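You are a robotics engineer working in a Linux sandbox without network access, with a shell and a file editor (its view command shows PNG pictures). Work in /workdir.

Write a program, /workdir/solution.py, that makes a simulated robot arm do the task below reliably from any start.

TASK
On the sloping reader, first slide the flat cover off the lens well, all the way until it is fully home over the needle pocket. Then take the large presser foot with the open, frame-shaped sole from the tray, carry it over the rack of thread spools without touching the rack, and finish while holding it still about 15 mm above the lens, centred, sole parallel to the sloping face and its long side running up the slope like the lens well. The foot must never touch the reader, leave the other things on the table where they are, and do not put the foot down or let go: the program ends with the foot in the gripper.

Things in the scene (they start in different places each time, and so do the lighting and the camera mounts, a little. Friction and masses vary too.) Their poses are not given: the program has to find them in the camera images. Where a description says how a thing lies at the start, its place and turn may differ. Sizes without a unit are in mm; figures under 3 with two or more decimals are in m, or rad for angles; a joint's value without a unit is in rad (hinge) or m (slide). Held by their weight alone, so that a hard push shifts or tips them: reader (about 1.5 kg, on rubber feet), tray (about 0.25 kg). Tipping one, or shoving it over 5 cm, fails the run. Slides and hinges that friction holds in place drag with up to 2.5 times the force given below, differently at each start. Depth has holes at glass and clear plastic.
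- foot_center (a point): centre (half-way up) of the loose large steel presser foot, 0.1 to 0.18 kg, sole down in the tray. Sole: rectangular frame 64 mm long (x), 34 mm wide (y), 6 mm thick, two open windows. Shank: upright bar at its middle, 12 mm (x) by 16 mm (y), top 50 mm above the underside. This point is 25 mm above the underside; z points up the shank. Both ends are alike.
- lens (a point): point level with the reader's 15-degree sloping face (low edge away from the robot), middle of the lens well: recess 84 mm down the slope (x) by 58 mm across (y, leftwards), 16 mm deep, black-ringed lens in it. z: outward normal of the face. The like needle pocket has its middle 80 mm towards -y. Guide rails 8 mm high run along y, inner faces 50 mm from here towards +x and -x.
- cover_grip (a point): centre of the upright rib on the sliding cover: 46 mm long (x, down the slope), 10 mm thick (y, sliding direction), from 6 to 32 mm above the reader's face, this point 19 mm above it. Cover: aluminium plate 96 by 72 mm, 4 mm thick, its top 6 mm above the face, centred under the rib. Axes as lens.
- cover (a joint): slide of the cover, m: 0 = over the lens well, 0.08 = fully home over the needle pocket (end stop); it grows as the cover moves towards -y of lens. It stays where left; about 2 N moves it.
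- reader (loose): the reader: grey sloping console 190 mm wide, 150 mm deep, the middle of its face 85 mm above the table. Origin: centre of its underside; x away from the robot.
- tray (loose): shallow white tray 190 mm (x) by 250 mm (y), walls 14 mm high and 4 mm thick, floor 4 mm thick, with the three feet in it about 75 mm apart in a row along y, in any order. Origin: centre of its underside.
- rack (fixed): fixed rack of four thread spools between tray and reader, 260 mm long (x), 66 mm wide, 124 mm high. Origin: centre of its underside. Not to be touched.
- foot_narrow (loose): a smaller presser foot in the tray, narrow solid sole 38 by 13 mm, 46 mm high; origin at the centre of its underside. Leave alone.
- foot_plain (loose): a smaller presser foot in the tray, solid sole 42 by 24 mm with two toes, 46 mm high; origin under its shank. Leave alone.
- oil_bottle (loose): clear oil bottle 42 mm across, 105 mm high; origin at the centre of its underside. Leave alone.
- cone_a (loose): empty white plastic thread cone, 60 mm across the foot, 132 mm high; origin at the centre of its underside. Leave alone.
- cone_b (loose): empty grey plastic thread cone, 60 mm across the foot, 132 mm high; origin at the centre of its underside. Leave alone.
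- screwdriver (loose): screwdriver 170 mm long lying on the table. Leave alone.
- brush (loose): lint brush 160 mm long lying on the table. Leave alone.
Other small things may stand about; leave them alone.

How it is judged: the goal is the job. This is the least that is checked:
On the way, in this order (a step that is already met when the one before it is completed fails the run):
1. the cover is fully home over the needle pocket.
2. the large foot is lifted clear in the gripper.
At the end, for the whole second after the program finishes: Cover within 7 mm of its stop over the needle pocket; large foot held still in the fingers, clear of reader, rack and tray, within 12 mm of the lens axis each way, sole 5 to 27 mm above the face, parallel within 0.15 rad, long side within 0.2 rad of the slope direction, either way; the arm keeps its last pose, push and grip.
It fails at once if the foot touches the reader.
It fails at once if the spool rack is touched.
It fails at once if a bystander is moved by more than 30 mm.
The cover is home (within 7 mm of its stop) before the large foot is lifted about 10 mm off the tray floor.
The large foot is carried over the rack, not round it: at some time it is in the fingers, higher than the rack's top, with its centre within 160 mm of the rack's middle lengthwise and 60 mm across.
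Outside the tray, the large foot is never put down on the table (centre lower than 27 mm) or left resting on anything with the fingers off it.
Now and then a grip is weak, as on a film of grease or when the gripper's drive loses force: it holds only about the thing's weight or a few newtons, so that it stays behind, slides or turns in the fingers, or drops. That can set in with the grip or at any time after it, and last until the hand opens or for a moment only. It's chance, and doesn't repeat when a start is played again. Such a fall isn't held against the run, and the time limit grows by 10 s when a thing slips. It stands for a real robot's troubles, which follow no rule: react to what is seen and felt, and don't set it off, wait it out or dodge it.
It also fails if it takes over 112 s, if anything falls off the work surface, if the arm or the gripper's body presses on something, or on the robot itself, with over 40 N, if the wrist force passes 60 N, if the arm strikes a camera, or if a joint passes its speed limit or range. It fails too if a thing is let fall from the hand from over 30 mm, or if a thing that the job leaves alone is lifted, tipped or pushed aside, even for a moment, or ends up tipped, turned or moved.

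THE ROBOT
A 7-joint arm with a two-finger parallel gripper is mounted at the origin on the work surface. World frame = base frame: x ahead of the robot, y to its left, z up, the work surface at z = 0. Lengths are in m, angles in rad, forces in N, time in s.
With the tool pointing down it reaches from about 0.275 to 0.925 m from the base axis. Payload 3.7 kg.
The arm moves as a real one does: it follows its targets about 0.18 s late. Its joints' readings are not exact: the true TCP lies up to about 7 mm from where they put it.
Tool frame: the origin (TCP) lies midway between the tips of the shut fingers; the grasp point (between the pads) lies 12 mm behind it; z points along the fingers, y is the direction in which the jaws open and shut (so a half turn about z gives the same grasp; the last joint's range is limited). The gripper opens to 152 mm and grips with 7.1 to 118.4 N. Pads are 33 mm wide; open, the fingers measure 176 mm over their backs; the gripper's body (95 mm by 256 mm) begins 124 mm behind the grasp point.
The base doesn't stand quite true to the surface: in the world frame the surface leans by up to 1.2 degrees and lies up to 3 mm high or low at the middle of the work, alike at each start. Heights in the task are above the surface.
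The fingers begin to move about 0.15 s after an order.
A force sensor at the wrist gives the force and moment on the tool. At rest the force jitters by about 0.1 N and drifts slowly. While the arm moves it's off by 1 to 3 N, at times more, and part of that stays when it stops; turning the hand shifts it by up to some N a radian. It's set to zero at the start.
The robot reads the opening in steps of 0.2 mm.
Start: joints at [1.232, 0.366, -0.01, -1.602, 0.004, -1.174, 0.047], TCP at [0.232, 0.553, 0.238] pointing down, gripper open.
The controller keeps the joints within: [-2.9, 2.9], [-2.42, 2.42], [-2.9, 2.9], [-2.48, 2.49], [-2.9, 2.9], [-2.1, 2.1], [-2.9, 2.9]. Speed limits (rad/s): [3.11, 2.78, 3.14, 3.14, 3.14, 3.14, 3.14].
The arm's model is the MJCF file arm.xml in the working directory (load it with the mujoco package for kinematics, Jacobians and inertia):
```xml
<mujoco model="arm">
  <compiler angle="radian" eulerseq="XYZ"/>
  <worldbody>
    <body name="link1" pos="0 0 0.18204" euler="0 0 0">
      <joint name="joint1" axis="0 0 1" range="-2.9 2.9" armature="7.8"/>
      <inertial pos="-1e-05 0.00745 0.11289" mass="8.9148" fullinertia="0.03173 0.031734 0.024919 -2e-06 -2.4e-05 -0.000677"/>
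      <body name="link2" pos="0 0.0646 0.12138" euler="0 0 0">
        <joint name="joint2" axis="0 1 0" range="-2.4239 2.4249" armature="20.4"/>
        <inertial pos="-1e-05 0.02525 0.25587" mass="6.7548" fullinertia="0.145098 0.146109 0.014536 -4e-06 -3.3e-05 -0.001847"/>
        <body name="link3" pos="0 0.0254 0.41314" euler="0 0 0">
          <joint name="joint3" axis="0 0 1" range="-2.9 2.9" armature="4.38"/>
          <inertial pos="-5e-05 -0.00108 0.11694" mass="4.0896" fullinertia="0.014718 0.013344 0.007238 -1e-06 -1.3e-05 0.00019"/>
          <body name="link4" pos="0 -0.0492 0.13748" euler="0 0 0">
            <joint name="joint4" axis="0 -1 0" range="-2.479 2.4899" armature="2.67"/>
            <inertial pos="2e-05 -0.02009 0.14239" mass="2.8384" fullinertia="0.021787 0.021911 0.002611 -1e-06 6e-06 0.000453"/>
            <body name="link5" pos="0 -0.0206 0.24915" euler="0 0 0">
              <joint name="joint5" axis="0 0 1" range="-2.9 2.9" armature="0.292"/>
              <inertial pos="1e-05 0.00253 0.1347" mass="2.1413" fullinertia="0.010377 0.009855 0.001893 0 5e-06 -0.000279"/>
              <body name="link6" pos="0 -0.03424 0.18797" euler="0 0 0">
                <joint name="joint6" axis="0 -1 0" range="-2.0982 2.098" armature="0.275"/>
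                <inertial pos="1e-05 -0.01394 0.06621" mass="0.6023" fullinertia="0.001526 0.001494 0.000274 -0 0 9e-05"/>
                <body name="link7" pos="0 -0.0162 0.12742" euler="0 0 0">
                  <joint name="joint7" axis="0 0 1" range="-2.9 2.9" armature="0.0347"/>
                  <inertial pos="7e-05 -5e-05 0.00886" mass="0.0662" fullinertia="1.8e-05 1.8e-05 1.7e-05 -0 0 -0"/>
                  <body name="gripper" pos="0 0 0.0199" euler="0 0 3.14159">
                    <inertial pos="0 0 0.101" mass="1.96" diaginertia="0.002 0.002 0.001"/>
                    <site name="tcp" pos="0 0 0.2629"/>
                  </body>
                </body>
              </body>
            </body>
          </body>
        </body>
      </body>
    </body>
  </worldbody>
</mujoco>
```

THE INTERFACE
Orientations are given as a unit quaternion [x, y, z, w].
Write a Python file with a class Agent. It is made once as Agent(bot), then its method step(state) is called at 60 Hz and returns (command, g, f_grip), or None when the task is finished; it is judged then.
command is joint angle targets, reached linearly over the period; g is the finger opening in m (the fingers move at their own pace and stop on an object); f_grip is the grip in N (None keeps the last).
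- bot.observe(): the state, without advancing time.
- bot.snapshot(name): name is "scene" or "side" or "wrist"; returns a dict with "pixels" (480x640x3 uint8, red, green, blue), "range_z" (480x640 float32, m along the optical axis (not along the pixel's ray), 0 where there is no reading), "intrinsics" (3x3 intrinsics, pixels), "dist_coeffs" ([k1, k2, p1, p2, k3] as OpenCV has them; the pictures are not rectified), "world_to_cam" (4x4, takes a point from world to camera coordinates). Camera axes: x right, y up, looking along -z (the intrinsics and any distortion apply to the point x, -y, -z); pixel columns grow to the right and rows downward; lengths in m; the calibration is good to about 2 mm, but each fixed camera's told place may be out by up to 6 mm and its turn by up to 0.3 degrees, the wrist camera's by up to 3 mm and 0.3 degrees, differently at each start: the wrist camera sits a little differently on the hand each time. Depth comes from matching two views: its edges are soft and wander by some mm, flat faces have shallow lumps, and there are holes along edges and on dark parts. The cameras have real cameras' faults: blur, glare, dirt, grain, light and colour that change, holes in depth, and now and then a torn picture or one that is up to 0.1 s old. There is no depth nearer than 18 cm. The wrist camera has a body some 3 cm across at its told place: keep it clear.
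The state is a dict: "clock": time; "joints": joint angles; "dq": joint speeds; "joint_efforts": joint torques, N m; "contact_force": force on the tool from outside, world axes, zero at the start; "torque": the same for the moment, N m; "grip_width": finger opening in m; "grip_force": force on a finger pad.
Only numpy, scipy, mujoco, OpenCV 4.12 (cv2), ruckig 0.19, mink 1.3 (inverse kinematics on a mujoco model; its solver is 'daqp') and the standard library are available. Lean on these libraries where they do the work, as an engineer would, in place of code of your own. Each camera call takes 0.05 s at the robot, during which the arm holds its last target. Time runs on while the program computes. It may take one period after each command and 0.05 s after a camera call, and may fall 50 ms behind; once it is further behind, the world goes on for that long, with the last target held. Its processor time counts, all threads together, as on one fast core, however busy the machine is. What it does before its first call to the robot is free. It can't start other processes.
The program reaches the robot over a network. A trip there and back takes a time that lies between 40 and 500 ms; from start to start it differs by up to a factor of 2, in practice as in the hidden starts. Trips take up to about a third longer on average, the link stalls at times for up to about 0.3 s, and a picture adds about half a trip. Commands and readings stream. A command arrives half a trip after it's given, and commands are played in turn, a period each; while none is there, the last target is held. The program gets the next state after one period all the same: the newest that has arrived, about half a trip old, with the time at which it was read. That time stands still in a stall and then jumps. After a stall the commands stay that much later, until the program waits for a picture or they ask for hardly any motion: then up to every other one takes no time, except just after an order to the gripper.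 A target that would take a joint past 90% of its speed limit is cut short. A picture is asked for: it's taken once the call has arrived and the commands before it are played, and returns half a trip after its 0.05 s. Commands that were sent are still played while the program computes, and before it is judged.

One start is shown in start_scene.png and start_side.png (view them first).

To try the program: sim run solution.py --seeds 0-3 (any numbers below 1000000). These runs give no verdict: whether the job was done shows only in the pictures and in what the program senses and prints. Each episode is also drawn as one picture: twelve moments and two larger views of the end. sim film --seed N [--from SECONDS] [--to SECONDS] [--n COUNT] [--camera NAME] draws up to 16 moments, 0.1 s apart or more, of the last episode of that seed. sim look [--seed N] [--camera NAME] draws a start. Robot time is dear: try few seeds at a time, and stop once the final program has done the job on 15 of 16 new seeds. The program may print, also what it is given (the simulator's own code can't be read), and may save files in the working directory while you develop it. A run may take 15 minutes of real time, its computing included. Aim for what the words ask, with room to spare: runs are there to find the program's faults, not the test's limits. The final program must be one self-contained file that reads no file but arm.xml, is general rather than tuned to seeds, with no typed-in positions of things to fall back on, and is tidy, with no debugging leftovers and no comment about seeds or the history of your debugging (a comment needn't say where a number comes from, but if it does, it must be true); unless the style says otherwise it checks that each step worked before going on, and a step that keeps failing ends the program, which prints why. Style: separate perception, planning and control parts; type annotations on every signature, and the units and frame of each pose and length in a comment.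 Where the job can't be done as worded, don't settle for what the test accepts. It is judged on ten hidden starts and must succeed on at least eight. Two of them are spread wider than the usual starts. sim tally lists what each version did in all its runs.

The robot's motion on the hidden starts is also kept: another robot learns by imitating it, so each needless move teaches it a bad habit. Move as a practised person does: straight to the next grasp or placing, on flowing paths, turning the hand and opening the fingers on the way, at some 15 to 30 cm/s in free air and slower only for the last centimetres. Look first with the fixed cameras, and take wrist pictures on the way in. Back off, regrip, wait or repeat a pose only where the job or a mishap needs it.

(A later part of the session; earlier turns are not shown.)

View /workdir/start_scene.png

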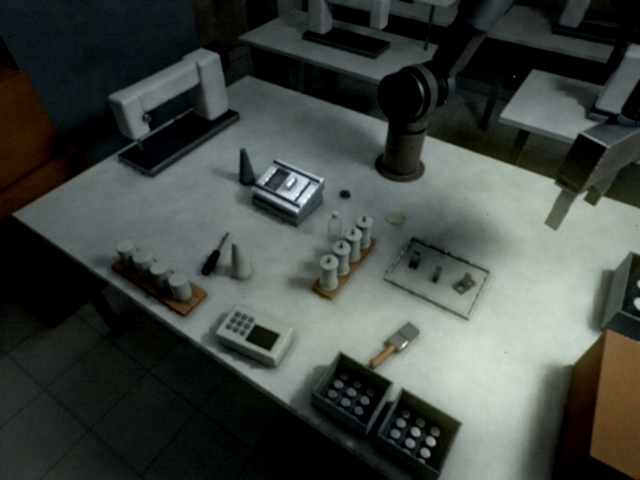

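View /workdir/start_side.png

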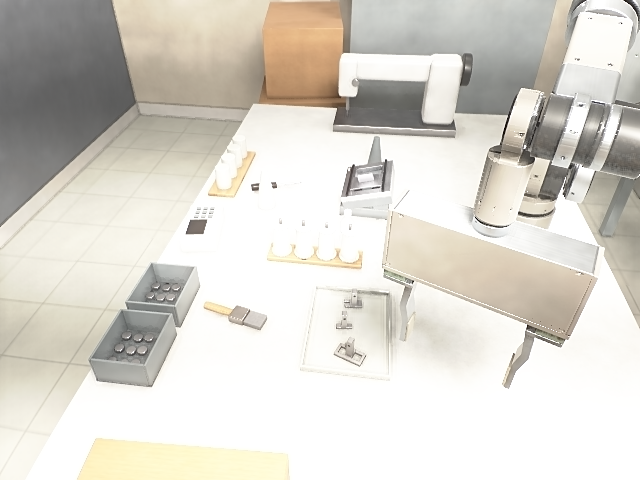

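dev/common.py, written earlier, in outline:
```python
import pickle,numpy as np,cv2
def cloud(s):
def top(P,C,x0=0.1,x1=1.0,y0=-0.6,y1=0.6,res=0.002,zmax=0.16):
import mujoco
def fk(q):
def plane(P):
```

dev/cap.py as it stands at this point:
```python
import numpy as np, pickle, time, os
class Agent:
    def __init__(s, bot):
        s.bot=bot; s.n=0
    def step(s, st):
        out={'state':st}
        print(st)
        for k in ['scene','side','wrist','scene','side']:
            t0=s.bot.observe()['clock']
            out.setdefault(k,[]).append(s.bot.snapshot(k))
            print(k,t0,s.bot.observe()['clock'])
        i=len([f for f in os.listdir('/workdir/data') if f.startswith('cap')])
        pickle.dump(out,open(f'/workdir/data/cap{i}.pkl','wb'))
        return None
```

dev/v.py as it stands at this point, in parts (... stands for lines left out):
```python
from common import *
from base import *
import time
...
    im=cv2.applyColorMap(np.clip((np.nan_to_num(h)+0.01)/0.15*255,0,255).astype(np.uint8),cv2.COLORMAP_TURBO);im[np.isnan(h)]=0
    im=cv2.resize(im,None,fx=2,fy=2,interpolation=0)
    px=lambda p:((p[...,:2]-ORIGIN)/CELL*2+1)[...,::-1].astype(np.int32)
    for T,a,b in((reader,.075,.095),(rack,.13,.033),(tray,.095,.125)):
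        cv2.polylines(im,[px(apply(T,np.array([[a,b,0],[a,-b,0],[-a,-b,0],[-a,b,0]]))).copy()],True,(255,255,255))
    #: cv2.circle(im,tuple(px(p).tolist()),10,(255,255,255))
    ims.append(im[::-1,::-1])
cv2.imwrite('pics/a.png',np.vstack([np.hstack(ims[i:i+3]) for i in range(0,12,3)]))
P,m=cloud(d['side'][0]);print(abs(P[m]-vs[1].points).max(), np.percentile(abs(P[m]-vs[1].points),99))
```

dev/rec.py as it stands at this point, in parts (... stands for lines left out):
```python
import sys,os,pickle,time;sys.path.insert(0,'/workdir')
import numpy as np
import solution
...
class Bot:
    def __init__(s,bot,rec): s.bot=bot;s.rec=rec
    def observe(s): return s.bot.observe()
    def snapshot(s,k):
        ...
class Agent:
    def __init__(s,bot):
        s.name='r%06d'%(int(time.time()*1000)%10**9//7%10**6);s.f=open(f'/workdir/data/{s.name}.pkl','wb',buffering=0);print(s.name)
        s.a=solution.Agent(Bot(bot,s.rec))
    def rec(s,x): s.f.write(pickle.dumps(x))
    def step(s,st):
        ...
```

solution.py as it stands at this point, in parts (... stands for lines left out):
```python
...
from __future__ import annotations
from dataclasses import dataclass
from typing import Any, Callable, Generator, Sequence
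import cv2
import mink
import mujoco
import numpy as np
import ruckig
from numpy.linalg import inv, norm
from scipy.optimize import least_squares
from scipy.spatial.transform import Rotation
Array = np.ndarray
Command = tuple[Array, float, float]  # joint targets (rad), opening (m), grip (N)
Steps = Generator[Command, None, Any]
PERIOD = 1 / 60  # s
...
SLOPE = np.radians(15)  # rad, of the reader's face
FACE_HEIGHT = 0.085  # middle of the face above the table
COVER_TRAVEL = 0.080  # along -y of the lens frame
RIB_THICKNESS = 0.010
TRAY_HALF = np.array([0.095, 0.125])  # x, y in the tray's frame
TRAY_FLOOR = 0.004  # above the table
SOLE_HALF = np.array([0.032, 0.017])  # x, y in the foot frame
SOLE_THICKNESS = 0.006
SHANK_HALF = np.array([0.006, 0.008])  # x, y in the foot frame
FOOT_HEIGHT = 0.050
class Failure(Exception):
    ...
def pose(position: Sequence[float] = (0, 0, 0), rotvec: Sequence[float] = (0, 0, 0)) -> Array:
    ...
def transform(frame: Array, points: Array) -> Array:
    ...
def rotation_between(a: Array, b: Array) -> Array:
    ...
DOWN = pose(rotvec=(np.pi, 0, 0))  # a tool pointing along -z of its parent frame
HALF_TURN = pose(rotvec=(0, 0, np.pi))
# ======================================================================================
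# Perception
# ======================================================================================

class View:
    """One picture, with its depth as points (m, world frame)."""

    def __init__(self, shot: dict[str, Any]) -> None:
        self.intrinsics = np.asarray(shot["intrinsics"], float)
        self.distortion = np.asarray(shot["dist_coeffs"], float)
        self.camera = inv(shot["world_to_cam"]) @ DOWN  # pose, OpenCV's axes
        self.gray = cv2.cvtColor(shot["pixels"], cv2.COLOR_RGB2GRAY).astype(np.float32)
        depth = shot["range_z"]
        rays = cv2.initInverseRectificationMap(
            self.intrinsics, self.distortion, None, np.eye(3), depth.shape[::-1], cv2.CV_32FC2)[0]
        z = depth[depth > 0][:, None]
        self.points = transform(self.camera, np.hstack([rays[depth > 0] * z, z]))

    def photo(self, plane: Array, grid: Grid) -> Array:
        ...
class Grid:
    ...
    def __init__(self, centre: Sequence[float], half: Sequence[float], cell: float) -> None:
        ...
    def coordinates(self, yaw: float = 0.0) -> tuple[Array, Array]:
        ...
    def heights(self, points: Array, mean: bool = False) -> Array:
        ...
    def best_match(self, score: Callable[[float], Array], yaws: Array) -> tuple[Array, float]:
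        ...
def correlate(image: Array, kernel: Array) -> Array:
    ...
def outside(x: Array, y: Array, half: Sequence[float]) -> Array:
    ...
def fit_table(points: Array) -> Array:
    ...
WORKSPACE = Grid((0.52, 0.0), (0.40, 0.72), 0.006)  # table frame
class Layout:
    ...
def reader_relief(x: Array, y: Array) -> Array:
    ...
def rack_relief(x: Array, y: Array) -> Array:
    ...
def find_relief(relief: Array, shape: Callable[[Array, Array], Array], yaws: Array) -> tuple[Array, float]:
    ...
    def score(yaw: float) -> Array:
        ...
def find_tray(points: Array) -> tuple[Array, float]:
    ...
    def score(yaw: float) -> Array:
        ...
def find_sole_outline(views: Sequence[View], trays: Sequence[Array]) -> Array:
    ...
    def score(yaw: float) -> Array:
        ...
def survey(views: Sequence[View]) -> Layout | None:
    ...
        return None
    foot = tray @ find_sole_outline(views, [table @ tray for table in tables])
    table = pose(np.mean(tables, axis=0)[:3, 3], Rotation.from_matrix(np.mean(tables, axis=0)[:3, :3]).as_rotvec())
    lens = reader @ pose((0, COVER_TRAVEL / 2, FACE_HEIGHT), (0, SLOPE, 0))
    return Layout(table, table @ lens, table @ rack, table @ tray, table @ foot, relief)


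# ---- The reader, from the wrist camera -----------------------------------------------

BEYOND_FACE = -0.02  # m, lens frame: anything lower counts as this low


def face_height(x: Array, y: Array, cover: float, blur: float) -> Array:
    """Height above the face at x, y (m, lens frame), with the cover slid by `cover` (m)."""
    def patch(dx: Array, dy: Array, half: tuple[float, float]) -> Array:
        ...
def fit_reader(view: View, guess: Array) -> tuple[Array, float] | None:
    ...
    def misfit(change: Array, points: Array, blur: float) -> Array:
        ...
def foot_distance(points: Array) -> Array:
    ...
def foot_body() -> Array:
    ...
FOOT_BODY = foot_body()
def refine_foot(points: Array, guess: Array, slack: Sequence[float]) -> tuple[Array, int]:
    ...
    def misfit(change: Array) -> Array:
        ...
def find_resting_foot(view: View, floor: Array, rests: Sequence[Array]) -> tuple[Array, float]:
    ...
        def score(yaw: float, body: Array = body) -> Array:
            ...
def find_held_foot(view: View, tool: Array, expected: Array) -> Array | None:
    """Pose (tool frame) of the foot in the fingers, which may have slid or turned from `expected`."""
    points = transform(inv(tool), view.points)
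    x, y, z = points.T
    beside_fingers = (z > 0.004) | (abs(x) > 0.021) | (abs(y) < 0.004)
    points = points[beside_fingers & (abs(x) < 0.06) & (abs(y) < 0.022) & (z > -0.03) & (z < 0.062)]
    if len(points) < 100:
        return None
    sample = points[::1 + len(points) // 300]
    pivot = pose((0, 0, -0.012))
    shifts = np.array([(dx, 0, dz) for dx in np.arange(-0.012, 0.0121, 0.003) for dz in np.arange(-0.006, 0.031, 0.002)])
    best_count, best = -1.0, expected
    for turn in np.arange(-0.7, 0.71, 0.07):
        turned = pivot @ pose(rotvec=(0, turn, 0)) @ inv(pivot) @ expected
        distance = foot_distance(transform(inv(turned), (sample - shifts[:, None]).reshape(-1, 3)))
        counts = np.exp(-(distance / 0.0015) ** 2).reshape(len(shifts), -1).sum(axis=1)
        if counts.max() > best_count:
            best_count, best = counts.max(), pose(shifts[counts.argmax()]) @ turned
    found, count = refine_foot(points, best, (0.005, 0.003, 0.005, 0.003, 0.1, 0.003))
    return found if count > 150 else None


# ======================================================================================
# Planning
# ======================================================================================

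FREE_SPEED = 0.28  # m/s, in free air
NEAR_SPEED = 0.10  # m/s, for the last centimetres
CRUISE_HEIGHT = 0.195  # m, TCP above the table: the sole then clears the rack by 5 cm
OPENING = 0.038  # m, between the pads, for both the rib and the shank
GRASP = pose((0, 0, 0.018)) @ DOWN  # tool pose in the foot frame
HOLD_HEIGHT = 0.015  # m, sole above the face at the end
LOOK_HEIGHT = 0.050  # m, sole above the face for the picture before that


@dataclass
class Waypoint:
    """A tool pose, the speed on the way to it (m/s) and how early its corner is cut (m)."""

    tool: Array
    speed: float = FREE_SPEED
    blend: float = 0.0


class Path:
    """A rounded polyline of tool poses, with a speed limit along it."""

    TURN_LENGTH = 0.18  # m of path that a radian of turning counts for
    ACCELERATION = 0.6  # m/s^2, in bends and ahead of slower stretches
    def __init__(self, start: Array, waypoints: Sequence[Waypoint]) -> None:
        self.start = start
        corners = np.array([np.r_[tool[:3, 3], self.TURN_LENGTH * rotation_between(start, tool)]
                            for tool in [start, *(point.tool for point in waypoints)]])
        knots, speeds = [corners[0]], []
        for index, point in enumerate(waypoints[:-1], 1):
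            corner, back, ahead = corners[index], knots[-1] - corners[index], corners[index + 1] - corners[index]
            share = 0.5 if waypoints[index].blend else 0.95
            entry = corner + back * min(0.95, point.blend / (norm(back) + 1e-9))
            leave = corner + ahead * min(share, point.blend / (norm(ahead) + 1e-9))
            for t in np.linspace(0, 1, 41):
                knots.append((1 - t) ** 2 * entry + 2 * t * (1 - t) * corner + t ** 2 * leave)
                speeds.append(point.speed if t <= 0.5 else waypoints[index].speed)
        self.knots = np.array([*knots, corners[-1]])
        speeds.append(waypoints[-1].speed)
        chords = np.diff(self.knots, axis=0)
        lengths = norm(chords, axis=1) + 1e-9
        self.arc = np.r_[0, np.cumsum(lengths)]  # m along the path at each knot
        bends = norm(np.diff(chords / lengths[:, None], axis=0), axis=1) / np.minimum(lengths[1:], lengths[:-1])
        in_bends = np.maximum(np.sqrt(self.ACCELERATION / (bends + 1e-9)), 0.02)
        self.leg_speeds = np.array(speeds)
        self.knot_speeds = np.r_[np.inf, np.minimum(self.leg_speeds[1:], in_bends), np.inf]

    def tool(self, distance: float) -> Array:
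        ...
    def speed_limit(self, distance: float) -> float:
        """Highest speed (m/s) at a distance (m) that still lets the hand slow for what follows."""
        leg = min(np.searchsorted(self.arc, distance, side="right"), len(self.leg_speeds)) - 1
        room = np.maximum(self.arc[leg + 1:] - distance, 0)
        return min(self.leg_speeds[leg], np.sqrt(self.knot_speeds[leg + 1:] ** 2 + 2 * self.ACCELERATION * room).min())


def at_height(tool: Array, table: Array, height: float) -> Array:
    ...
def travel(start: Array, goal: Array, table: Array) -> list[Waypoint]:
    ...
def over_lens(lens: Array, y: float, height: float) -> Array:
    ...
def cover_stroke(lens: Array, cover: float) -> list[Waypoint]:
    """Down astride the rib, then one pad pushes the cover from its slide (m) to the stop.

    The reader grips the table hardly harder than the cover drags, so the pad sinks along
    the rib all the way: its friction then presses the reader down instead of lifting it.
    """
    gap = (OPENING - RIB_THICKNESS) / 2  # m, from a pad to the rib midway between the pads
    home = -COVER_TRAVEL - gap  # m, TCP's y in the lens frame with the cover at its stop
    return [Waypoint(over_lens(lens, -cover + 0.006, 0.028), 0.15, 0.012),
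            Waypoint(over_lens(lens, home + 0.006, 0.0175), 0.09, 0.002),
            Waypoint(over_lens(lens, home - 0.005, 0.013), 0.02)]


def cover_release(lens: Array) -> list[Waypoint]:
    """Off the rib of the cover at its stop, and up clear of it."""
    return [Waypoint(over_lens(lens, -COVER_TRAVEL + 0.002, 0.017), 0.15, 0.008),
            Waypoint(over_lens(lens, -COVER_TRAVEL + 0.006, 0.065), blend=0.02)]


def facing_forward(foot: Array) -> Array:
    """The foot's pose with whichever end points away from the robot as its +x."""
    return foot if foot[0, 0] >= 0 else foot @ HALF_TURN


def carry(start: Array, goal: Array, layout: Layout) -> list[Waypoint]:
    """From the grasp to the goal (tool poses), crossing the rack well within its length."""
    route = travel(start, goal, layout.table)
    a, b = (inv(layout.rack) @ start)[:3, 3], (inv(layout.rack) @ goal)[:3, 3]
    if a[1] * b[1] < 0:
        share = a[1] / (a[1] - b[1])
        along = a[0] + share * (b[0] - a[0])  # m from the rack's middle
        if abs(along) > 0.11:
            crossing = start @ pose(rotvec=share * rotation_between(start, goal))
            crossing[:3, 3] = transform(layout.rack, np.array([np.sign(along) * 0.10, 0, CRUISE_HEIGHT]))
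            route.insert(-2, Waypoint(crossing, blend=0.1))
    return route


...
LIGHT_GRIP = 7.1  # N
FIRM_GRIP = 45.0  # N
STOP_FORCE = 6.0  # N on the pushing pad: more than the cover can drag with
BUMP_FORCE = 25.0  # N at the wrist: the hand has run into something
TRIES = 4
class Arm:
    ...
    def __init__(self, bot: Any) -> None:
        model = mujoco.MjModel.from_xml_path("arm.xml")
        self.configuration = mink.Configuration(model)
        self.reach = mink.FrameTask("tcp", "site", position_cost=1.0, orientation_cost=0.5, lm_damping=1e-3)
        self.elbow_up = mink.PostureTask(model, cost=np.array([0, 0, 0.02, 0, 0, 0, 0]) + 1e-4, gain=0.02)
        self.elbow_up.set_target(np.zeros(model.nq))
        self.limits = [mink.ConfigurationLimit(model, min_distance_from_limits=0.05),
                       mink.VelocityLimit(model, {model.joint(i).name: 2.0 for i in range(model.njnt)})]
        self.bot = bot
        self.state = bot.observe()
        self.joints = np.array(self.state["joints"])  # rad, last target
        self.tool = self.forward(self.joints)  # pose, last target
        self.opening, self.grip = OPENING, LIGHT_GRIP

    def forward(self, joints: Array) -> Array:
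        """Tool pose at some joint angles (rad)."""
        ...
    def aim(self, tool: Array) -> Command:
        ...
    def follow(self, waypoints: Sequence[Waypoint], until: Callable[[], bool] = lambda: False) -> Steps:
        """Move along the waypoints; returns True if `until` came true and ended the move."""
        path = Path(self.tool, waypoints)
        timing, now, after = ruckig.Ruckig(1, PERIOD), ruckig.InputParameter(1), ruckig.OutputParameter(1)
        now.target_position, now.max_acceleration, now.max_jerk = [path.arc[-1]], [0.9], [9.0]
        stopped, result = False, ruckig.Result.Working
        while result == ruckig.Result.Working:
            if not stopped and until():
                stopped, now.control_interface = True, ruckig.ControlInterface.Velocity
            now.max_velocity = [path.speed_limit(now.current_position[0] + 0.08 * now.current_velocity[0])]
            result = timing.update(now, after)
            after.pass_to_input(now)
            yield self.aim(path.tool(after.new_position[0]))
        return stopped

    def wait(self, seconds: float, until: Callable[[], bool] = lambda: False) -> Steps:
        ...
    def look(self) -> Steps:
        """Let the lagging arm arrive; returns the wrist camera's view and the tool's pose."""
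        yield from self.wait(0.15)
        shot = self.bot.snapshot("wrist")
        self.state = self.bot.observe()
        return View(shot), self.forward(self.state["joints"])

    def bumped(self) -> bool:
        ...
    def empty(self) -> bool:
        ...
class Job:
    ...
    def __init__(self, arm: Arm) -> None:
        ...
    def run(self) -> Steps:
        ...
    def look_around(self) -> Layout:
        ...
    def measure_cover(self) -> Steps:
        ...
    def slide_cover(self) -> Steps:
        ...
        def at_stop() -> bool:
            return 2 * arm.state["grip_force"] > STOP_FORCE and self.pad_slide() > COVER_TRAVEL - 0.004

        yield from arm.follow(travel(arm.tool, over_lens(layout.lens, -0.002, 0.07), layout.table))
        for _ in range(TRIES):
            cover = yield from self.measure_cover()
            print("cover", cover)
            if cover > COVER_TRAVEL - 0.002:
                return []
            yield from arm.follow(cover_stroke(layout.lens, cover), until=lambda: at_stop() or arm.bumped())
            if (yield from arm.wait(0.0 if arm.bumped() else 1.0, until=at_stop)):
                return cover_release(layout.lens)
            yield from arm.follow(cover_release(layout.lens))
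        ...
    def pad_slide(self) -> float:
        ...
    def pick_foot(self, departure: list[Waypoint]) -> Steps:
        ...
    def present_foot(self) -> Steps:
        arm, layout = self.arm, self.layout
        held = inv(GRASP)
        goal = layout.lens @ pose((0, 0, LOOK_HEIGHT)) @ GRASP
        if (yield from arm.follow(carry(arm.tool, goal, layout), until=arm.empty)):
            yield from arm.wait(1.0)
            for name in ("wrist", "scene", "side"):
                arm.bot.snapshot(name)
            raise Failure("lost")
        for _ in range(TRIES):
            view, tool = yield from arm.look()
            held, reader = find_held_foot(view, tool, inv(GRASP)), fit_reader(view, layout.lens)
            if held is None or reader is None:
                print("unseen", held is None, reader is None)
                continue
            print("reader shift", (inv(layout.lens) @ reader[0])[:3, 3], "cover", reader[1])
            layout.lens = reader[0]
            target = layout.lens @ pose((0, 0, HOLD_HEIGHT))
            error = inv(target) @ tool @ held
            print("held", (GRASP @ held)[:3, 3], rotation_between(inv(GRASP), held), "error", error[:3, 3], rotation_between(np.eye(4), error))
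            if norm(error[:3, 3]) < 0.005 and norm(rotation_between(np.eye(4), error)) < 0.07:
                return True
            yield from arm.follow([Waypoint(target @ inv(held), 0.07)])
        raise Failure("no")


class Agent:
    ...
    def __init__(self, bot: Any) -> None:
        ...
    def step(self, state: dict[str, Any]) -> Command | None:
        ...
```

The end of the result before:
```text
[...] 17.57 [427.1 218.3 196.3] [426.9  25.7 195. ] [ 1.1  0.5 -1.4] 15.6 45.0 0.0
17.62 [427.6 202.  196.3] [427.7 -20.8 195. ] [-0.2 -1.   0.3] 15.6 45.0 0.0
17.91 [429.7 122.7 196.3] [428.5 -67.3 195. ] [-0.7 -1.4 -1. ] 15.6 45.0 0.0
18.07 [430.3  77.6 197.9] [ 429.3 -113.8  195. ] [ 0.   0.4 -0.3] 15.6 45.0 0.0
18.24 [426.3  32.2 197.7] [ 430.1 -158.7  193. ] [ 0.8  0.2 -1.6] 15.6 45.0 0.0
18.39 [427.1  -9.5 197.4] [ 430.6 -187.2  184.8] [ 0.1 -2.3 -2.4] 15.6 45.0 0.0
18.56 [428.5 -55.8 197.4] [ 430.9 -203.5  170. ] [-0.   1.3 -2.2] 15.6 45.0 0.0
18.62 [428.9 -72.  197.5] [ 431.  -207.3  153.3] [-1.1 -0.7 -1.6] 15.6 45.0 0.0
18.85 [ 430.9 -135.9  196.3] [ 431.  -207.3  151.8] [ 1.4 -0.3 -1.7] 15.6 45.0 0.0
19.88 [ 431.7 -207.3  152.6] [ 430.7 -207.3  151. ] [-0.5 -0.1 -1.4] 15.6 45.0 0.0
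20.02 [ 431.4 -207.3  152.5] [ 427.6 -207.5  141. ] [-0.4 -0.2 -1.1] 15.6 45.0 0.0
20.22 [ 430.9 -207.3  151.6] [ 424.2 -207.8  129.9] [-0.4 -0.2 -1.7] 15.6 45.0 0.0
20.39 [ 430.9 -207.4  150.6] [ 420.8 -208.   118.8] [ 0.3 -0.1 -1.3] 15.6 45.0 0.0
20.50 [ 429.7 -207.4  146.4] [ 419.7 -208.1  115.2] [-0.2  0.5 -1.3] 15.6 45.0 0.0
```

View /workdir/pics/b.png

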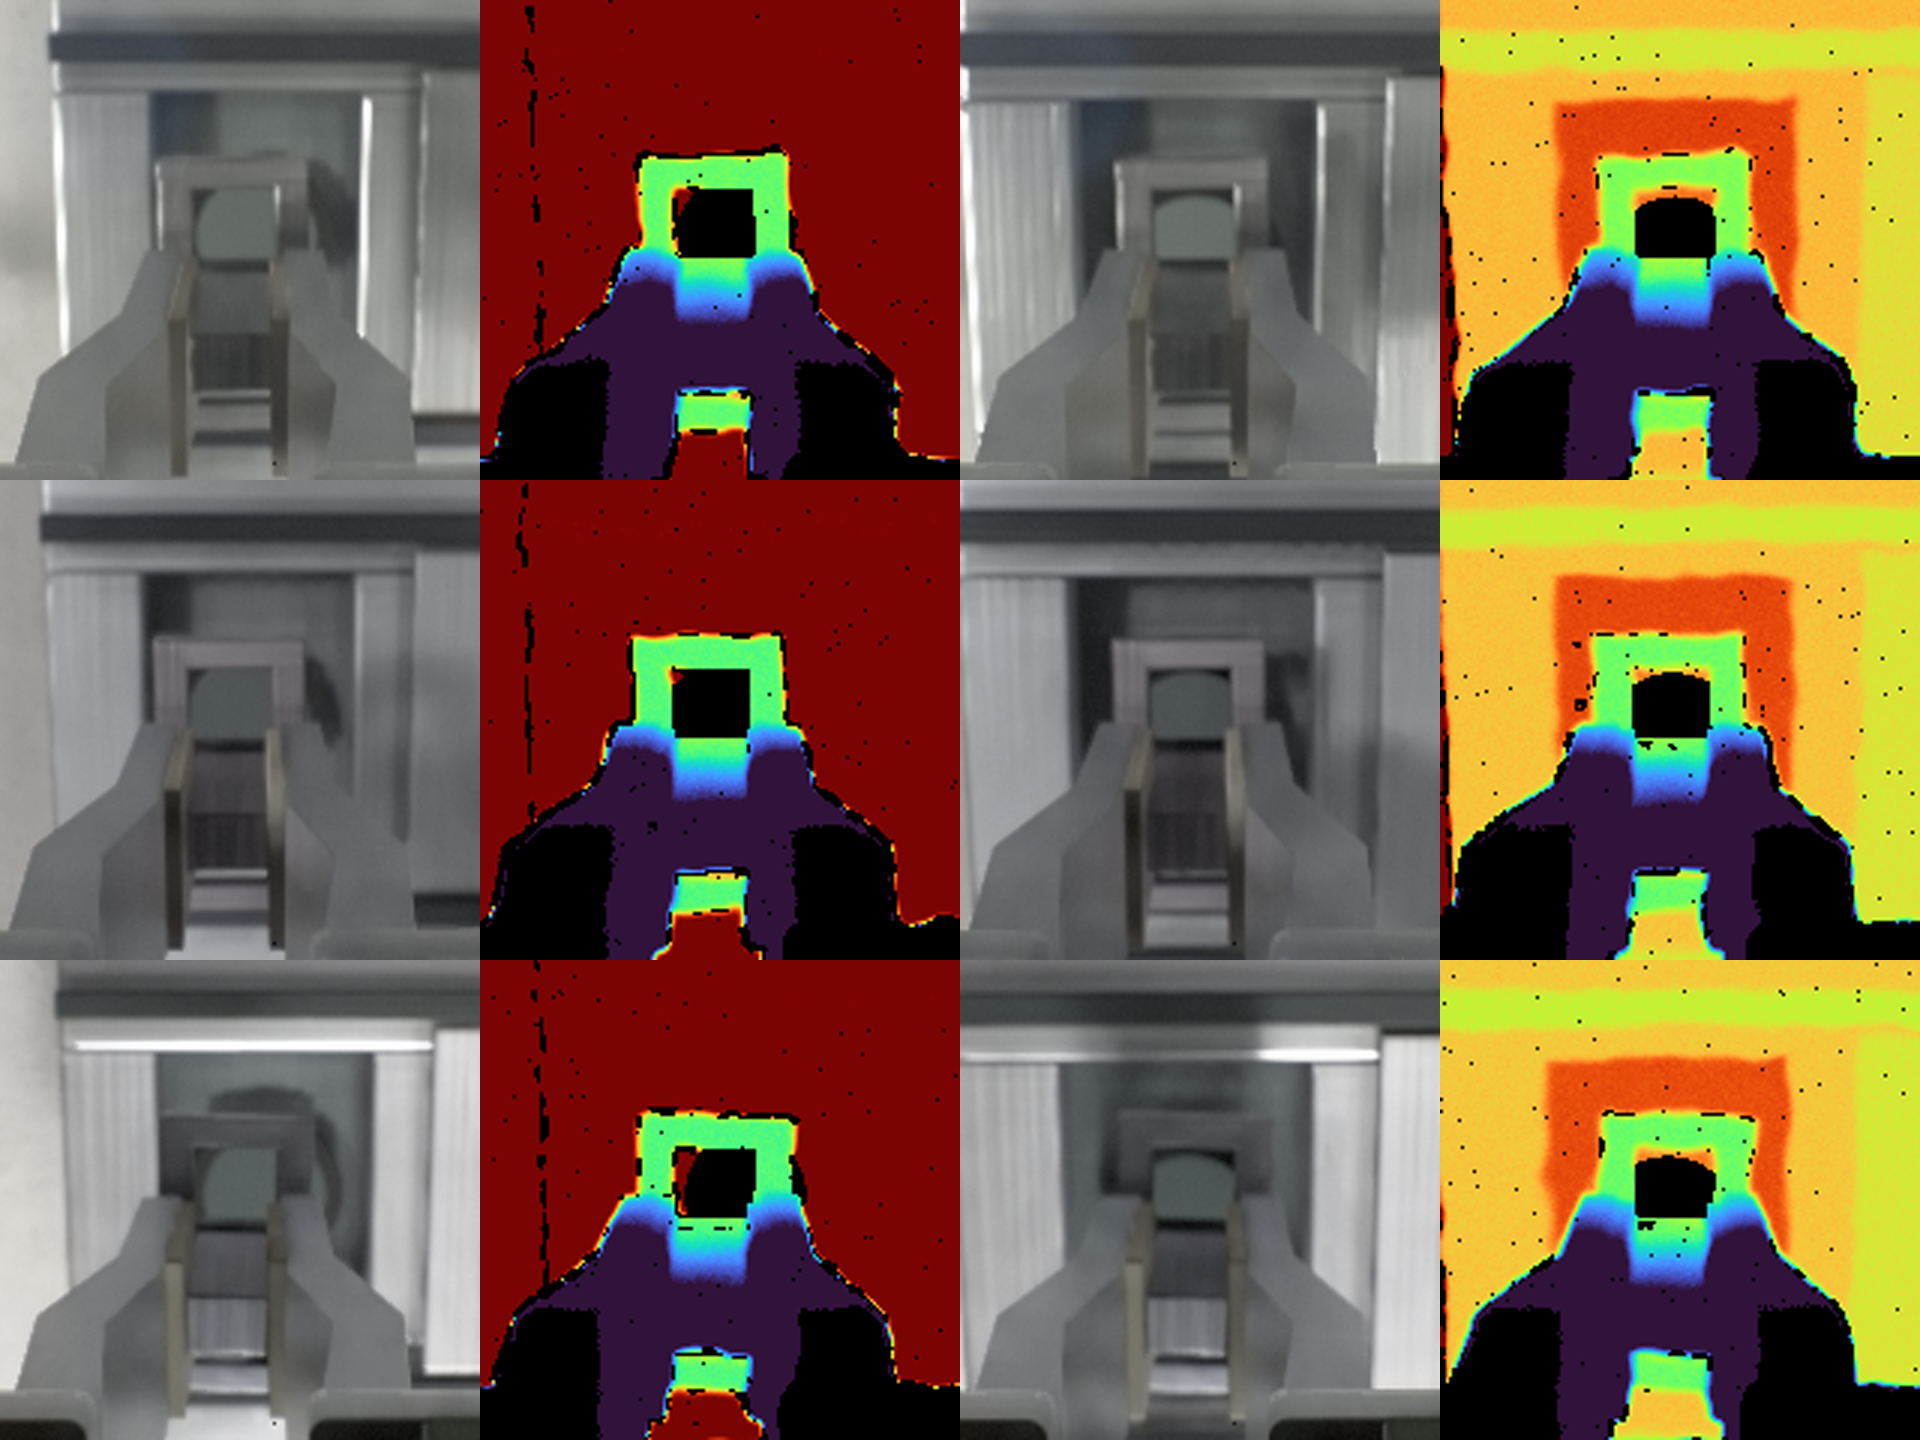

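```bash
cd /workdir; python - <<'E'
s=open('solution.py').read()
s=s.replace('''    def __init__(self, shot: dict[str, Any]) -> None:''','''    def __init__(self, shot: dict[str, Any], correction: Array = np.eye(4)) -> None:
        """correction: the camera's true pose in the frame of its told pose."""''')
s=s.replace('''inv(shot["world_to_cam"]) @ DOWN  #''','''inv(shot["world_to_cam"]) @ DOWN @ correction  #''')
s=s.replace('''# ---- The reader, from the wrist camera''','''# ---- The wrist camera's place on the hand --------------------------------------------

def calibrate_wrist(view: View, tool: Array, opening: float) -> tuple[Array, Array]:
    """The camera's pose in the tool frame, and in the frame of its told pose.

    The view is taken at rest with the pads `opening` (m) apart; they must lie evenly about the TCP.
    """
    told = inv(tool) @ view.camera
    x, y, z = transform(inv(tool), view.points).T
    on_pad = (abs(x) < 0.010) & (abs(z + 0.025) < 0.012) & (abs(abs(y) - opening / 2) < 0.007)
    left, right = y[on_pad & (y > 0)], y[on_pad & (y < 0)]
    offset = (np.median(left) + np.median(right)) / 2 if min(len(left), len(right)) > 30 else 0.0
    mount = pose((0, -offset, 0)) @ told
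    return mount, inv(told) @ mount


# ---- The reader, from the wrist camera''')
s=s.replace('''        now.target_position, now.max_acceleration, now.max_jerk = [path.arc[-1]], [0.9], [9.0]
        stopped, result = False, ruckig.Result.Working
        while result == ruckig.Result.Working:
            if not stopped and until():
                stopped, now.control_interface = True, ruckig.ControlInterface.Velocity
            now.max_velocity = [path.speed_limit(now.current_position[0] + 0.08 * now.current_velocity[0])]
            result = timing.update(now, after)
            after.pass_to_input(now)
            yield self.aim(path.tool(after.new_position[0]))
        return stopped
''','''        now.target_position, now.max_acceleration, now.max_jerk = [path.arc[-1]], [0.8], [12.0]
        stopped = braking = finished = False
        while not finished:
            distance, speed = now.current_position[0], now.current_velocity[0]
            limit = path.speed_limit(distance + 0.06 * speed)
            stopped = stopped or until()
            if not braking and path.arc[-1] - distance < 0.001 + 0.1 * speed + speed ** 2 / 1.4:
                braking, now.max_velocity = True, [limit + 0.01]
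            now.control_interface = (ruckig.ControlInterface.Position if braking
                                     else ruckig.ControlInterface.Velocity)
            now.target_velocity = [0.0 if stopped or braking else limit]
            finished = timing.update(now, after) != ruckig.Result.Working and (stopped or braking)
            after.pass_to_input(now)
            yield self.aim(path.tool(after.new_position[0]))
        return stopped
''')
s=s.replace('''        self.state = self.bot.observe()
        return View(shot), self.forward(self.state["joints"])
''','''        self.state = self.bot.observe()
        view = View(shot, self.correction)
        return view, view.camera @ inv(self.mount)
''')
s=s.replace('''        self.opening, self.grip = OPENING, LIGHT_GRIP
''','''        self.opening, self.grip = OPENING, LIGHT_GRIP
        self.mount, self.correction = calibrate_wrist(
            View(bot.snapshot("wrist")), self.tool, self.state["grip_width"])
''')
s=s.replace("0.006, 0.028), 0.15","0.006, 0.029), 0.15").replace("home + 0.006, 0.0175)","home + 0.006, 0.018)").replace("home - 0.005, 0.013), 0.02)","home - 0.004, 0.014), 0.025)")
s=s.replace('''    route = travel(start, goal, layout.table)
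''','''    route = [Waypoint(pose((0, 0, 0.012)) @ start, 0.06, 0.001), *travel(start, goal, layout.table)]
''')
open('solution.py','w').write(s)
E
cat > dev/t4.py <<'E'
import sys;sys.path.insert(0,'/workdir')
from common import *
from solution import *
import time
for i in range(12):
    d=pickle.load(open(f'data/cap{i}.pkl','rb'))
    print(calibrate_wrist(View(d['wrist'][0]),fk(d['state']['joints']),d['state']['grip_width'])[0][1,3].round(4),end=' ')
class B:
    def observe(s): return d['state']
    def snapshot(s,k): return d[k][0]
L=survey([View(d[k][0]) for k in('scene','side')]);a=Arm(B())
img=np.full((900,1500,3),255,np.uint8);x=0
def go(w):
    global x
    p=[fk(a.joints)[:3,3]];t=time.time();e=0
    for c in a.follow(w): p.append(fk(c[0])[:3,3]);e=max(e,norm(p[-1]-a.tool[:3,3]))
    v=norm(np.diff(p,axis=0),axis=1)*60;print(len(v)/60,'ms/step',(time.time()-t)/len(v)*1000,'ik err',e,norm(p[-1]-w[-1].tool[:3,3]))
    cv2.polylines(img,[np.c_[x+1.8*np.arange(len(v)),850-v*2500].astype(np.int32)],False,(0,0,0));x+=1.8*len(v)+10
go(travel(a.tool,over_lens(L.lens,0,.07),L.table));go(cover_stroke(L.lens,.01));r=cover_release(L.lens)
f=facing_forward(L.foot);go(r+travel(r[-1].tool,f@pose((0,0,.095))@DOWN,L.table));g=f@pose((.005,.005,0))@GRASP
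go([Waypoint(g @ pose((0, 0, -0.055)), 0.2, 0.015), Waypoint(g, NEAR_SPEED)]);go(carry(a.tool,L.lens@pose((0,0,.05))@GRASP,L));go([Waypoint(L.lens@pose((0,0,.015))@GRASP,.07)])
cv2.imwrite('pics/a.png',img)
E
python dev/t4.py
```

View /workdir/pics/a.png

```text
0.0053 0.006 0.0053 0.0057 0.0082 0.0064 0.0051 0.0051 0.0065 0.0046 0.0046 0.0079 4.0 ms/step 0.33412277698516846 ik err 1.4826332276658115e-05 3.8397467625325903e-10
1.9166666666666667 ms/step 0.3351833509362262 ik err 6.08914931893174e-06 3.7498216850412206e-10
3.2 ms/step 0.34224241971969604 ik err 2.215336042562255e-05 7.119451296028046e-10
0.9166666666666666 ms/step 0.36798823963512073 ik err 5.75987820990333e-06 7.439001054678695e-10
2.8333333333333335 ms/step 0.3404729506548713 ik err 2.417023994904896e-05 3.742456495770973e-10
0.65 ms/step 0.3485373961619842 ik err 1.7831038335305494e-06 4.071624355769688e-10
```

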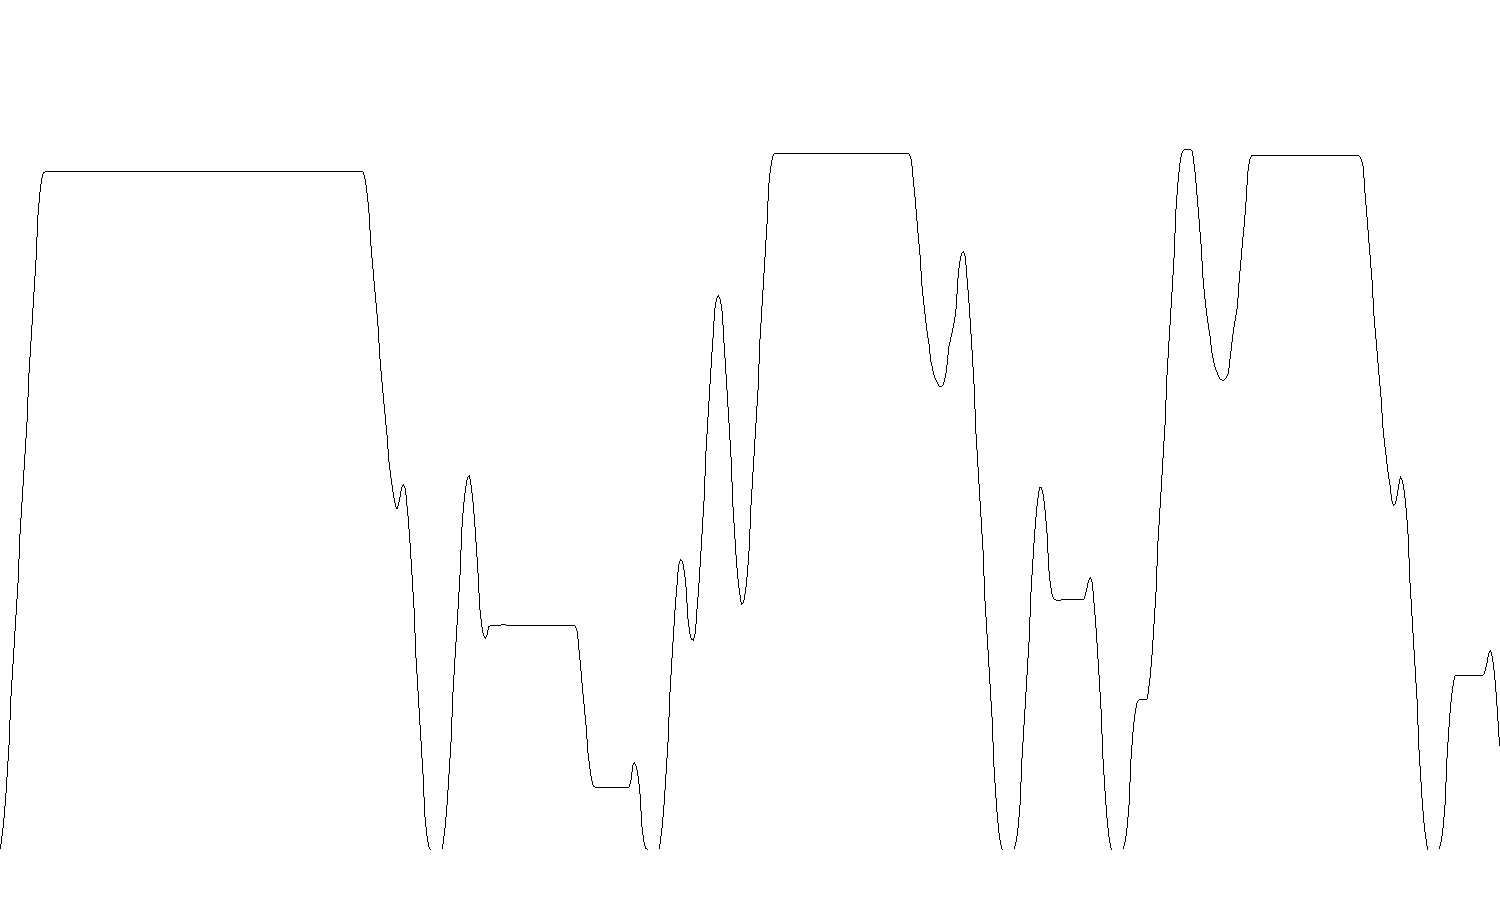

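```bash
cd /workdir; python - <<'E'
s=open('solution.py').read()
s=s.replace("[limit + 0.01]","[max(speed, 0.02)]")
s=s.replace("ACCELERATION = 0.6  # m/s^2, in bends and ahead of slower stretches","SWERVE, BRAKING = 1.1, 0.6  # m/s^2, in bends and ahead of slower stretches")
s=s.replace("self.ACCELERATION / (bends","self.SWERVE / (bends").replace("2 * self.ACCELERATION","2 * self.BRAKING")
a=s.index("def cover_release");b=s.index("def facing_forward")
s=s[:a]+'''def off_rib(lens: Array) -> Waypoint:
    """Where the pad is clear of the rib of the cover at its stop, so that the hand can rise."""
    return Waypoint(over_lens(lens, -COVER_TRAVEL, 0.019), 0.15, 0.010)


'''+s[b:]
s=s.replace("return cover_release(layout.lens)","return [off_rib(layout.lens)]").replace("arm.follow(cover_release(layout.lens))","arm.follow([off_rib(layout.lens), Waypoint(over_lens(layout.lens, -COVER_TRAVEL, 0.07))])")
s=s.replace('''            yield from arm.wait(1.0)
            for name in ("wrist", "scene", "side"):
                arm.bot.snapshot(name)
            raise Failure("lost")
''','''            print("lost", arm.state["clock"])
            for name in ("wrist", "scene", "side"):
                arm.bot.snapshot(name)
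            return False
''')
open('solution.py','w').write(s)
E
sim run dev/rec.py --seeds 5-16 | grep -v drawn
```

```text
seed 5: ran (21.1 s, 0.84 s of it while the program computed)
  peaks (forces smoothed over 0.04 s; joint_speed as a share of its limit): {'wrist_N': 12.44, 'joint_speed': 0.23}
  printed:
    r752712
    cover 0.001964540360655997
    foot 0.7646777778863907 [ 0.0002  0.0063 -0.0082] [ 0.0008 -0.0016  0.0093]
    grip 0.01564 38.36100697517395
    reader shift [-0.0002 -0.0014  0.0001] cover 0.08121403371948344
    held [-0.     -0.      0.0002] [-0.0007  0.0023 -0.0004] error [-0.0001  0.0043  0.0419] [-0.001  -0.0023 -0.0016]
    reader shift [-0.0004 -0.0007  0.0002] cover 0.08023311052291027
    held [-0.0002 -0.0004  0.0002] [ 0.001   0.0034 -0.001 ] error [-0.0001 -0.0009  0.0011] [-0.0004  0.0012 -0.0007]
seed 6: ran (23.55 s, 0.76 s of it while the program computed)
  peaks (forces smoothed over 0.04 s; joint_speed as a share of its limit): {'wrist_N': 15.27, 'joint_speed': 0.23}
  printed:
    r752714
    cover 0.02113785024763151
    foot 0.622989758849144 [ 0.0005  0.0137 -0.0029] [-0.0004 -0.0029 -0.0101]
    grip 0.01564 39.80510115623474
    reader shift [-0.0004 -0.0013  0.    ] cover 0.08076807007719572
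    held [-0.0006 -0.0002  0.    ] [-0.      0.0081  0.0004] error [-0.003   0.0056  0.0398] [ 0.0024  0.0073 -0.0019]
    reader shift [ 0.     -0.0003  0.0001] cover 0.08069191366987394
    held [-0.0008  0.0001 -0.    ] [0.0007 0.0091 0.0007] error [-0.0002  0.0007  0.001 ] [-0.0004  0.      0.0022]
seed 7: ran (21.02 s, 0.77 s of it while the program computed)
  peaks (forces smoothed over 0.04 s; joint_speed as a share of its limit): {'wrist_N': 16.45, 'joint_speed': 0.23}
  printed:
    r752712
    cover 0.007107847654325583
    foot 0.7969628125429153 [-0.0114 -0.0026 -0.0086] [-0.001   0.0007  0.0477]
    grip 0.01564 39.51482176780701
    reader shift [-0.0001 -0.0013  0.    ] cover 0.08062980028212295
    held [-0.0005 -0.0002  0.0006] [-0.      0.0059 -0.0004] error [0.0017 0.0005 0.0399] [-0.0023  0.0004  0.0055]
    reader shift [-0.0001 -0.0001  0.0003] cover 0.08032543904661522
    held [-0.0003  0.      0.0005] [-0.0008  0.0061  0.0001] error [-0.0003  0.0006  0.001 ] [-0.0021  0.0005 -0.0007]
seed 8: ran (23.88 s, 0.73 s of it while the program computed)
  peaks (forces smoothed over 0.04 s; joint_speed as a share of its limit): {'wrist_N': 13.83, 'joint_speed': 0.25}
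  printed:
    r752725
    cover 0.01738673892281638
    foot 0.6785474568605423 [ 0.0085  0.0056 -0.0056] [-0.0009 -0.0028 -0.0622]
    grip 0.01564 44.940696358680725
    reader shift [-0.0004 -0.0022 -0.0001] cover 0.08118112705241257
    held [-0.0011  0.0011  0.0001] [0.0004 0.0041 0.0003] error [0.0017 0.0075 0.0441] [-0.0003 -0.0017  0.0041]
    reader shift [-0.0002 -0.0006  0.0003] cover 0.08026497380080028
    held [-0.0012  0.0001  0.    ] [0.0007 0.0046 0.0009] error [-0.0005 -0.0004  0.002 ] [-0.     -0.0006  0.0014]
seed 9: ran (21.58 s, 0.78 s of it while the program computed)
  peaks (forces smoothed over 0.04 s; joint_speed as a share of its limit): {'wrist_N': 10.91, 'joint_speed': 0.29}
  printed:
    r756388
    cover 0.006137034507934439
    foot 0.6679116785526276 [-0.0005  0.0098 -0.003 ] [ 0.0011  0.0023 -0.0658]
    grip 0.01564 44.95553255081177
    reader shift [-0.     -0.0021 -0.0001] cover 0.08091411536669918
    held [-0.0002  0.0002  0.0004] [-0.0026 -0.0069  0.0013] error [0.002  0.0072 0.0432] [-0.0028 -0.0139  0.0091]
    reader shift [-0.0004 -0.0004  0.0004] cover 0.08058493641080891
    held [-0.0003  0.0004  0.0004] [-0.0004 -0.0017  0.0006] error [0.     0.0009 0.0027] [ 0.0017  0.0042 -0.0011]
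seed 10: ran (23.22 s, 0.74 s of it while the program computed)
  peaks (forces smoothed over 0.04 s; joint_speed as a share of its limit): {'wrist_N': 10.16, 'joint_speed': 0.21}
  printed:
    r756405
    cover 0.016829614732417404
    foot 0.7143141776323318 [-0.0039 -0.0088 -0.0047] [-0.0009  0.0017  0.0534]
    grip 0.01564 44.94952082633972
    reader shift [-0.0001 -0.002  -0.    ] cover 0.08040219228084723
    held [-0.0012 -0.0007  0.0001] [0.0012 0.0052 0.    ] error [-0.0042  0.0057  0.0407] [0.0047 0.0052 0.0056]
    reader shift [-0.0003 -0.0001  0.0001] cover 0.0808421521266604
    held [-0.001  -0.0001  0.0001] [0.001  0.01   0.0001] error [0.0002 0.0008 0.0029] [-0.0005  0.0046 -0.0024]
seed 11: ran (23.47 s, 0.78 s of it while the program computed)
  peaks (forces smoothed over 0.04 s; joint_speed as a share of its limit): {'wrist_N': 16.28, 'joint_speed': 0.2}
  printed:
    r756698
    cover 0.014323635469976448
    foot 0.7359500378370285 [-0.0125 -0.0044 -0.0071] [-0.0004  0.0017  0.0566]
    grip 0.01564 45.18307685852051
    reader shift [-0.0006 -0.0022  0.0001] cover 0.0805065430348797
    held [ 0.0004  0.0003 -0.0001] [-0.0016  0.0027 -0.0002] error [0.0001 0.0071 0.04  ] [-0.0001 -0.0007  0.0018]
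    reader shift [-0.0002  0.0003  0.    ] cover 0.08023159763901293
    held [ 0.0003 -0.0001 -0.    ] [-0.0013  0.0052  0.0007] error [-0.0002 -0.0005  0.0022] [-0.0008  0.0023  0.0022]
seed 12: ran (23.25 s, 0.68 s of it while the program computed)
  peaks (forces smoothed over 0.04 s; joint_speed as a share of its limit): {'wrist_N': 16.4, 'joint_speed': 0.2}
  printed:
    r756857
    cover 0.007373623553572133
    foot 0.6975336819887161 [0.0028 0.0046 0.0008] [ 0.0009 -0.0017  0.0123]
    grip 0.01564 44.93215084075928
    reader shift [ 0.0003 -0.0019  0.    ] cover 0.08050490186051987
    held [-0.     -0.0001 -0.    ] [-0.      0.0047 -0.0002] error [0.0007 0.0079 0.0443] [-0.0006 -0.0063  0.0061]
    reader shift [-0.0003 -0.0004  0.0001] cover 0.08047137654195938
    held [-0.0002  0.0001  0.    ] [-0.0001  0.0103  0.0001] error [-0.0002 -0.0005  0.0018] [-0.0035  0.0074  0.0016]
seed 13: ran (21.07 s, 0.78 s of it while the program computed)
  peaks (forces smoothed over 0.04 s; joint_speed as a share of its limit): {'wrist_N': 12.46, 'joint_speed': 0.19}
  printed:
    r760486
    cover 0.019313234726288833
    foot 0.6854634881019592 [ 0.0003 -0.0027 -0.0041] [-0.     -0.0006  3.073 ]
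    grip 0.01564 38.92520248889923
    reader shift [-0.0004 -0.0025 -0.0002] cover 0.0806261110170834
    held [-0.0009  0.0004  0.0005] [-0.0005  0.006   0.0001] error [0.0016 0.004  0.0402] [-0.0007  0.0002  0.0055]
    reader shift [-0.0004 -0.      0.0004] cover 0.08076725613581802
    held [-0.0011  0.0005  0.0004] [-0.     0.004 -0.   ] error [-0.      0.0005  0.0003] [ 0.0002 -0.0032 -0.0018]
seed 14: ran (20.73 s, 0.77 s of it while the program computed)
  peaks (forces smoothed over 0.04 s; joint_speed as a share of its limit): {'wrist_N': 13.5, 'joint_speed': 0.26}
  printed:
    r760504
    cover 0.0038220781551641923
    foot 0.6519143432378769 [ 0.0066  0.0109 -0.0065] [-0.0006 -0.0012  0.0506]
    grip 0.01564 40.48844039440155
    reader shift [-0.0002 -0.0027  0.0001] cover 0.08040114319008768
    held [-0.0004 -0.0004  0.0002] [ 0.0006 -0.0013 -0.    ] error [-0.0018  0.0081  0.041 ] [ 0.0003 -0.0032  0.0064]
    reader shift [-0.0003 -0.0002  0.0002] cover 0.08042712224919832
    held [-0.0002 -0.0006  0.0002] [ 0.0006  0.0022 -0.0005] error [0.     0.0001 0.0008] [-0.0014  0.0035 -0.0018]
seed 15: ran (21.43 s, 0.85 s of it while the program computed)
  peaks (forces smoothed over 0.04 s; joint_speed as a share of its limit): {'wrist_N': 12.14, 'joint_speed': 0.21}
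  printed:
    r760850
    cover 0.010912547611948679
    foot 0.7277912944555283 [-0.0014 -0.0036  0.0024] [-0.0021  0.0026 -0.0224]
    grip 0.01564 36.42428398132324
    reader shift [ 0.0001 -0.0017  0.    ] cover 0.08111622934383915
    held [0.0003 0.0003 0.0002] [-0.0028  0.0043  0.    ] error [-0.0045  0.0053  0.041 ] [ 0.0009  0.0022 -0.0004]
    reader shift [ 0.0001 -0.0003  0.0003] cover 0.08055798073111575
    held [-0.0001  0.0002  0.0001] [-0.0018  0.0051 -0.0003] error [-0.0003 -0.0002  0.0002] [-0.0005  0.0008  0.0021]
seed 16: ran (22.88 s, 0.8 s of it while the program computed)
  peaks (forces smoothed over 0.04 s; joint_speed as a share of its limit): {'wrist_N': 20.35, 'joint_speed': 0.2}
  printed:
    r761217
    cover 0.012351968965403349
    foot 0.6591150313615799 [-0.0104 -0.0079  0.0009] [-0.0008  0.0006 -0.0112]
    grip 0.01564 44.96074855327606
    reader shift [-0.     -0.0005  0.    ] cover 0.08059657090577829
    held [ 0.0002 -0.0001  0.0002] [-0.0012  0.0022  0.0002] error [-0.0018  0.0032  0.0392] [-0.0004  0.0023  0.0035]
    reader shift [-0.0001  0.0003  0.0001] cover 0.08079378830753334
    held [-0.0001  0.0001  0.0002] [-0.0008  0.0045  0.0002] error [-0.0007 -0.0004  0.0022] [-0.0006  0.0041  0.0019]
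12 run
```

```bash
cd /workdir; sed -i "s/s.name='r%06d'%(int(time.time()\*1000)%10\*\*9\/\/7%10\*\*6)/s.name='r'+os.urandom(3).hex()/" dev/rec.py; cat > dev/t5.py <<'E'
import sys,glob,os;sys.path.insert(0,'/workdir')
from common import *
from solution import *
np.set_printoptions(precision=1,suppress=True,linewidth=170)
for n in sys.argv[1:]:
    steps,shots=load(n)
    w=[s for s in shots if s[0]=='wrist'];fx=[s for s in shots if s[0]!='wrist']
    if len(w)<5: print(n,'short');continue
    L=survey([View(s[1]) for s in fx[:2]]);lens,c=fit_reader(View(w[1][1]),L.lens)
    t=np.array([s['clock'] for s,c in steps]);g=np.array([s['grip_force'] for s,c in steps]);W=np.array([s['grip_width'] for s,c in steps]);F=np.array([s['contact_force'] for s,c in steps])@lens[:3,:3]
    P=np.array([(inv(lens)@fk(s['joints']))[:3,3] for s,c in steps])*1000
    m=(t<w[2][2]['clock'])&(g>0.3);k=np.argmax(g>30)
    mid=m&(P[:,1]>-85)
    print(n,'first',P[m][0],'minz %.1f'%P[m,2].min(),'xmax %.1f'%abs(P[m,0]).max(),'drag med %.1f max %.1f'%(2*np.median(g[mid]),2*g[mid].max()),'stop at',P[np.argmax(m&(g>3)&(P[:,1]<-88))][1].round(1),'peak',F[m][F[m,1].argmax()],'| hold g %.1f..%.1f'%(g[k+10:].min(),g[k+10:].max()),'w',W[k+10:].min(),W[k+10:].max())
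E
python dev/t5.py $(ls data | grep '^r7[56]' | sed s/.pkl//)
```

```text
r752712 short
r752714 first [ -3.7 -35.9  22.7] minz 14.6 xmax 3.7 drag med 2.9 max 3.0 stop at -94.9 peak [ 1.9 11.8 11.7] | hold g 45.0..45.0 w 0.01564 0.01564
r752725 first [ -4.  -33.2  23. ] minz 14.2 xmax 4.0 drag med 4.3 max 4.4 stop at -95.5 peak [-0.6 11.2  9.5] | hold g 45.0..45.0 w 0.01564 0.01564
r756388 first [ -2.1 -19.3  25.2] minz 14.1 xmax 4.0 drag med 3.0 max 3.0 stop at -93.3 peak [-0.   9.9  7.8] | hold g 45.0..45.0 w 0.01564 0.01564
r756405 first [ -3.3 -36.   22.7] minz 14.2 xmax 3.3 drag med 2.8 max 2.8 stop at -97.2 peak [0.4 9.8 7.9] | hold g 45.0..45.0 w 0.01564 0.01564
r756698 first [ -3.2 -27.8  22.6] minz 14.7 xmax 3.2 drag med 4.7 max 4.8 stop at -94.0 peak [ 1.2 12.4 12.1] | hold g 45.0..45.0 w 0.01564 0.01564
r756857 first [  0.4 -23.5  26.6] minz 14.4 xmax 0.6 drag med 3.1 max 3.2 stop at -95.6 peak [-2.8 15.6 16.4] | hold g 45.0..45.0 w 0.01564 0.01564
r760486 first [ -1.7 -31.8  24. ] minz 14.3 xmax 1.8 drag med 2.4 max 3.1 stop at -92.9 peak [ 1.3 10.9  9.2] | hold g 45.0..45.0 w 0.01564 0.01564
r760504 first [ -0.6 -18.   25.5] minz 14.3 xmax 3.2 drag med 4.3 max 4.4 stop at -94.7 peak [-0.6 10.4  8.9] | hold g 45.0..45.0 w 0.01564 0.01564
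r760850 first [ -0.5 -29.4  26.1] minz 13.5 xmax 4.7 drag med 5.1 max 5.6 stop at -97.5 peak [-3.7  9.9  8.1] | hold g 45.0..45.0 w 0.01564 0.01564
r761217 first [ -1.3 -28.   25.4] minz 14.8 xmax 3.6 drag med 3.3 max 3.5 stop at -94.8 peak [-2.8 15.9 15.8] | hold g 31.6..45.0 w 0.01564 0.015870000000000002
```

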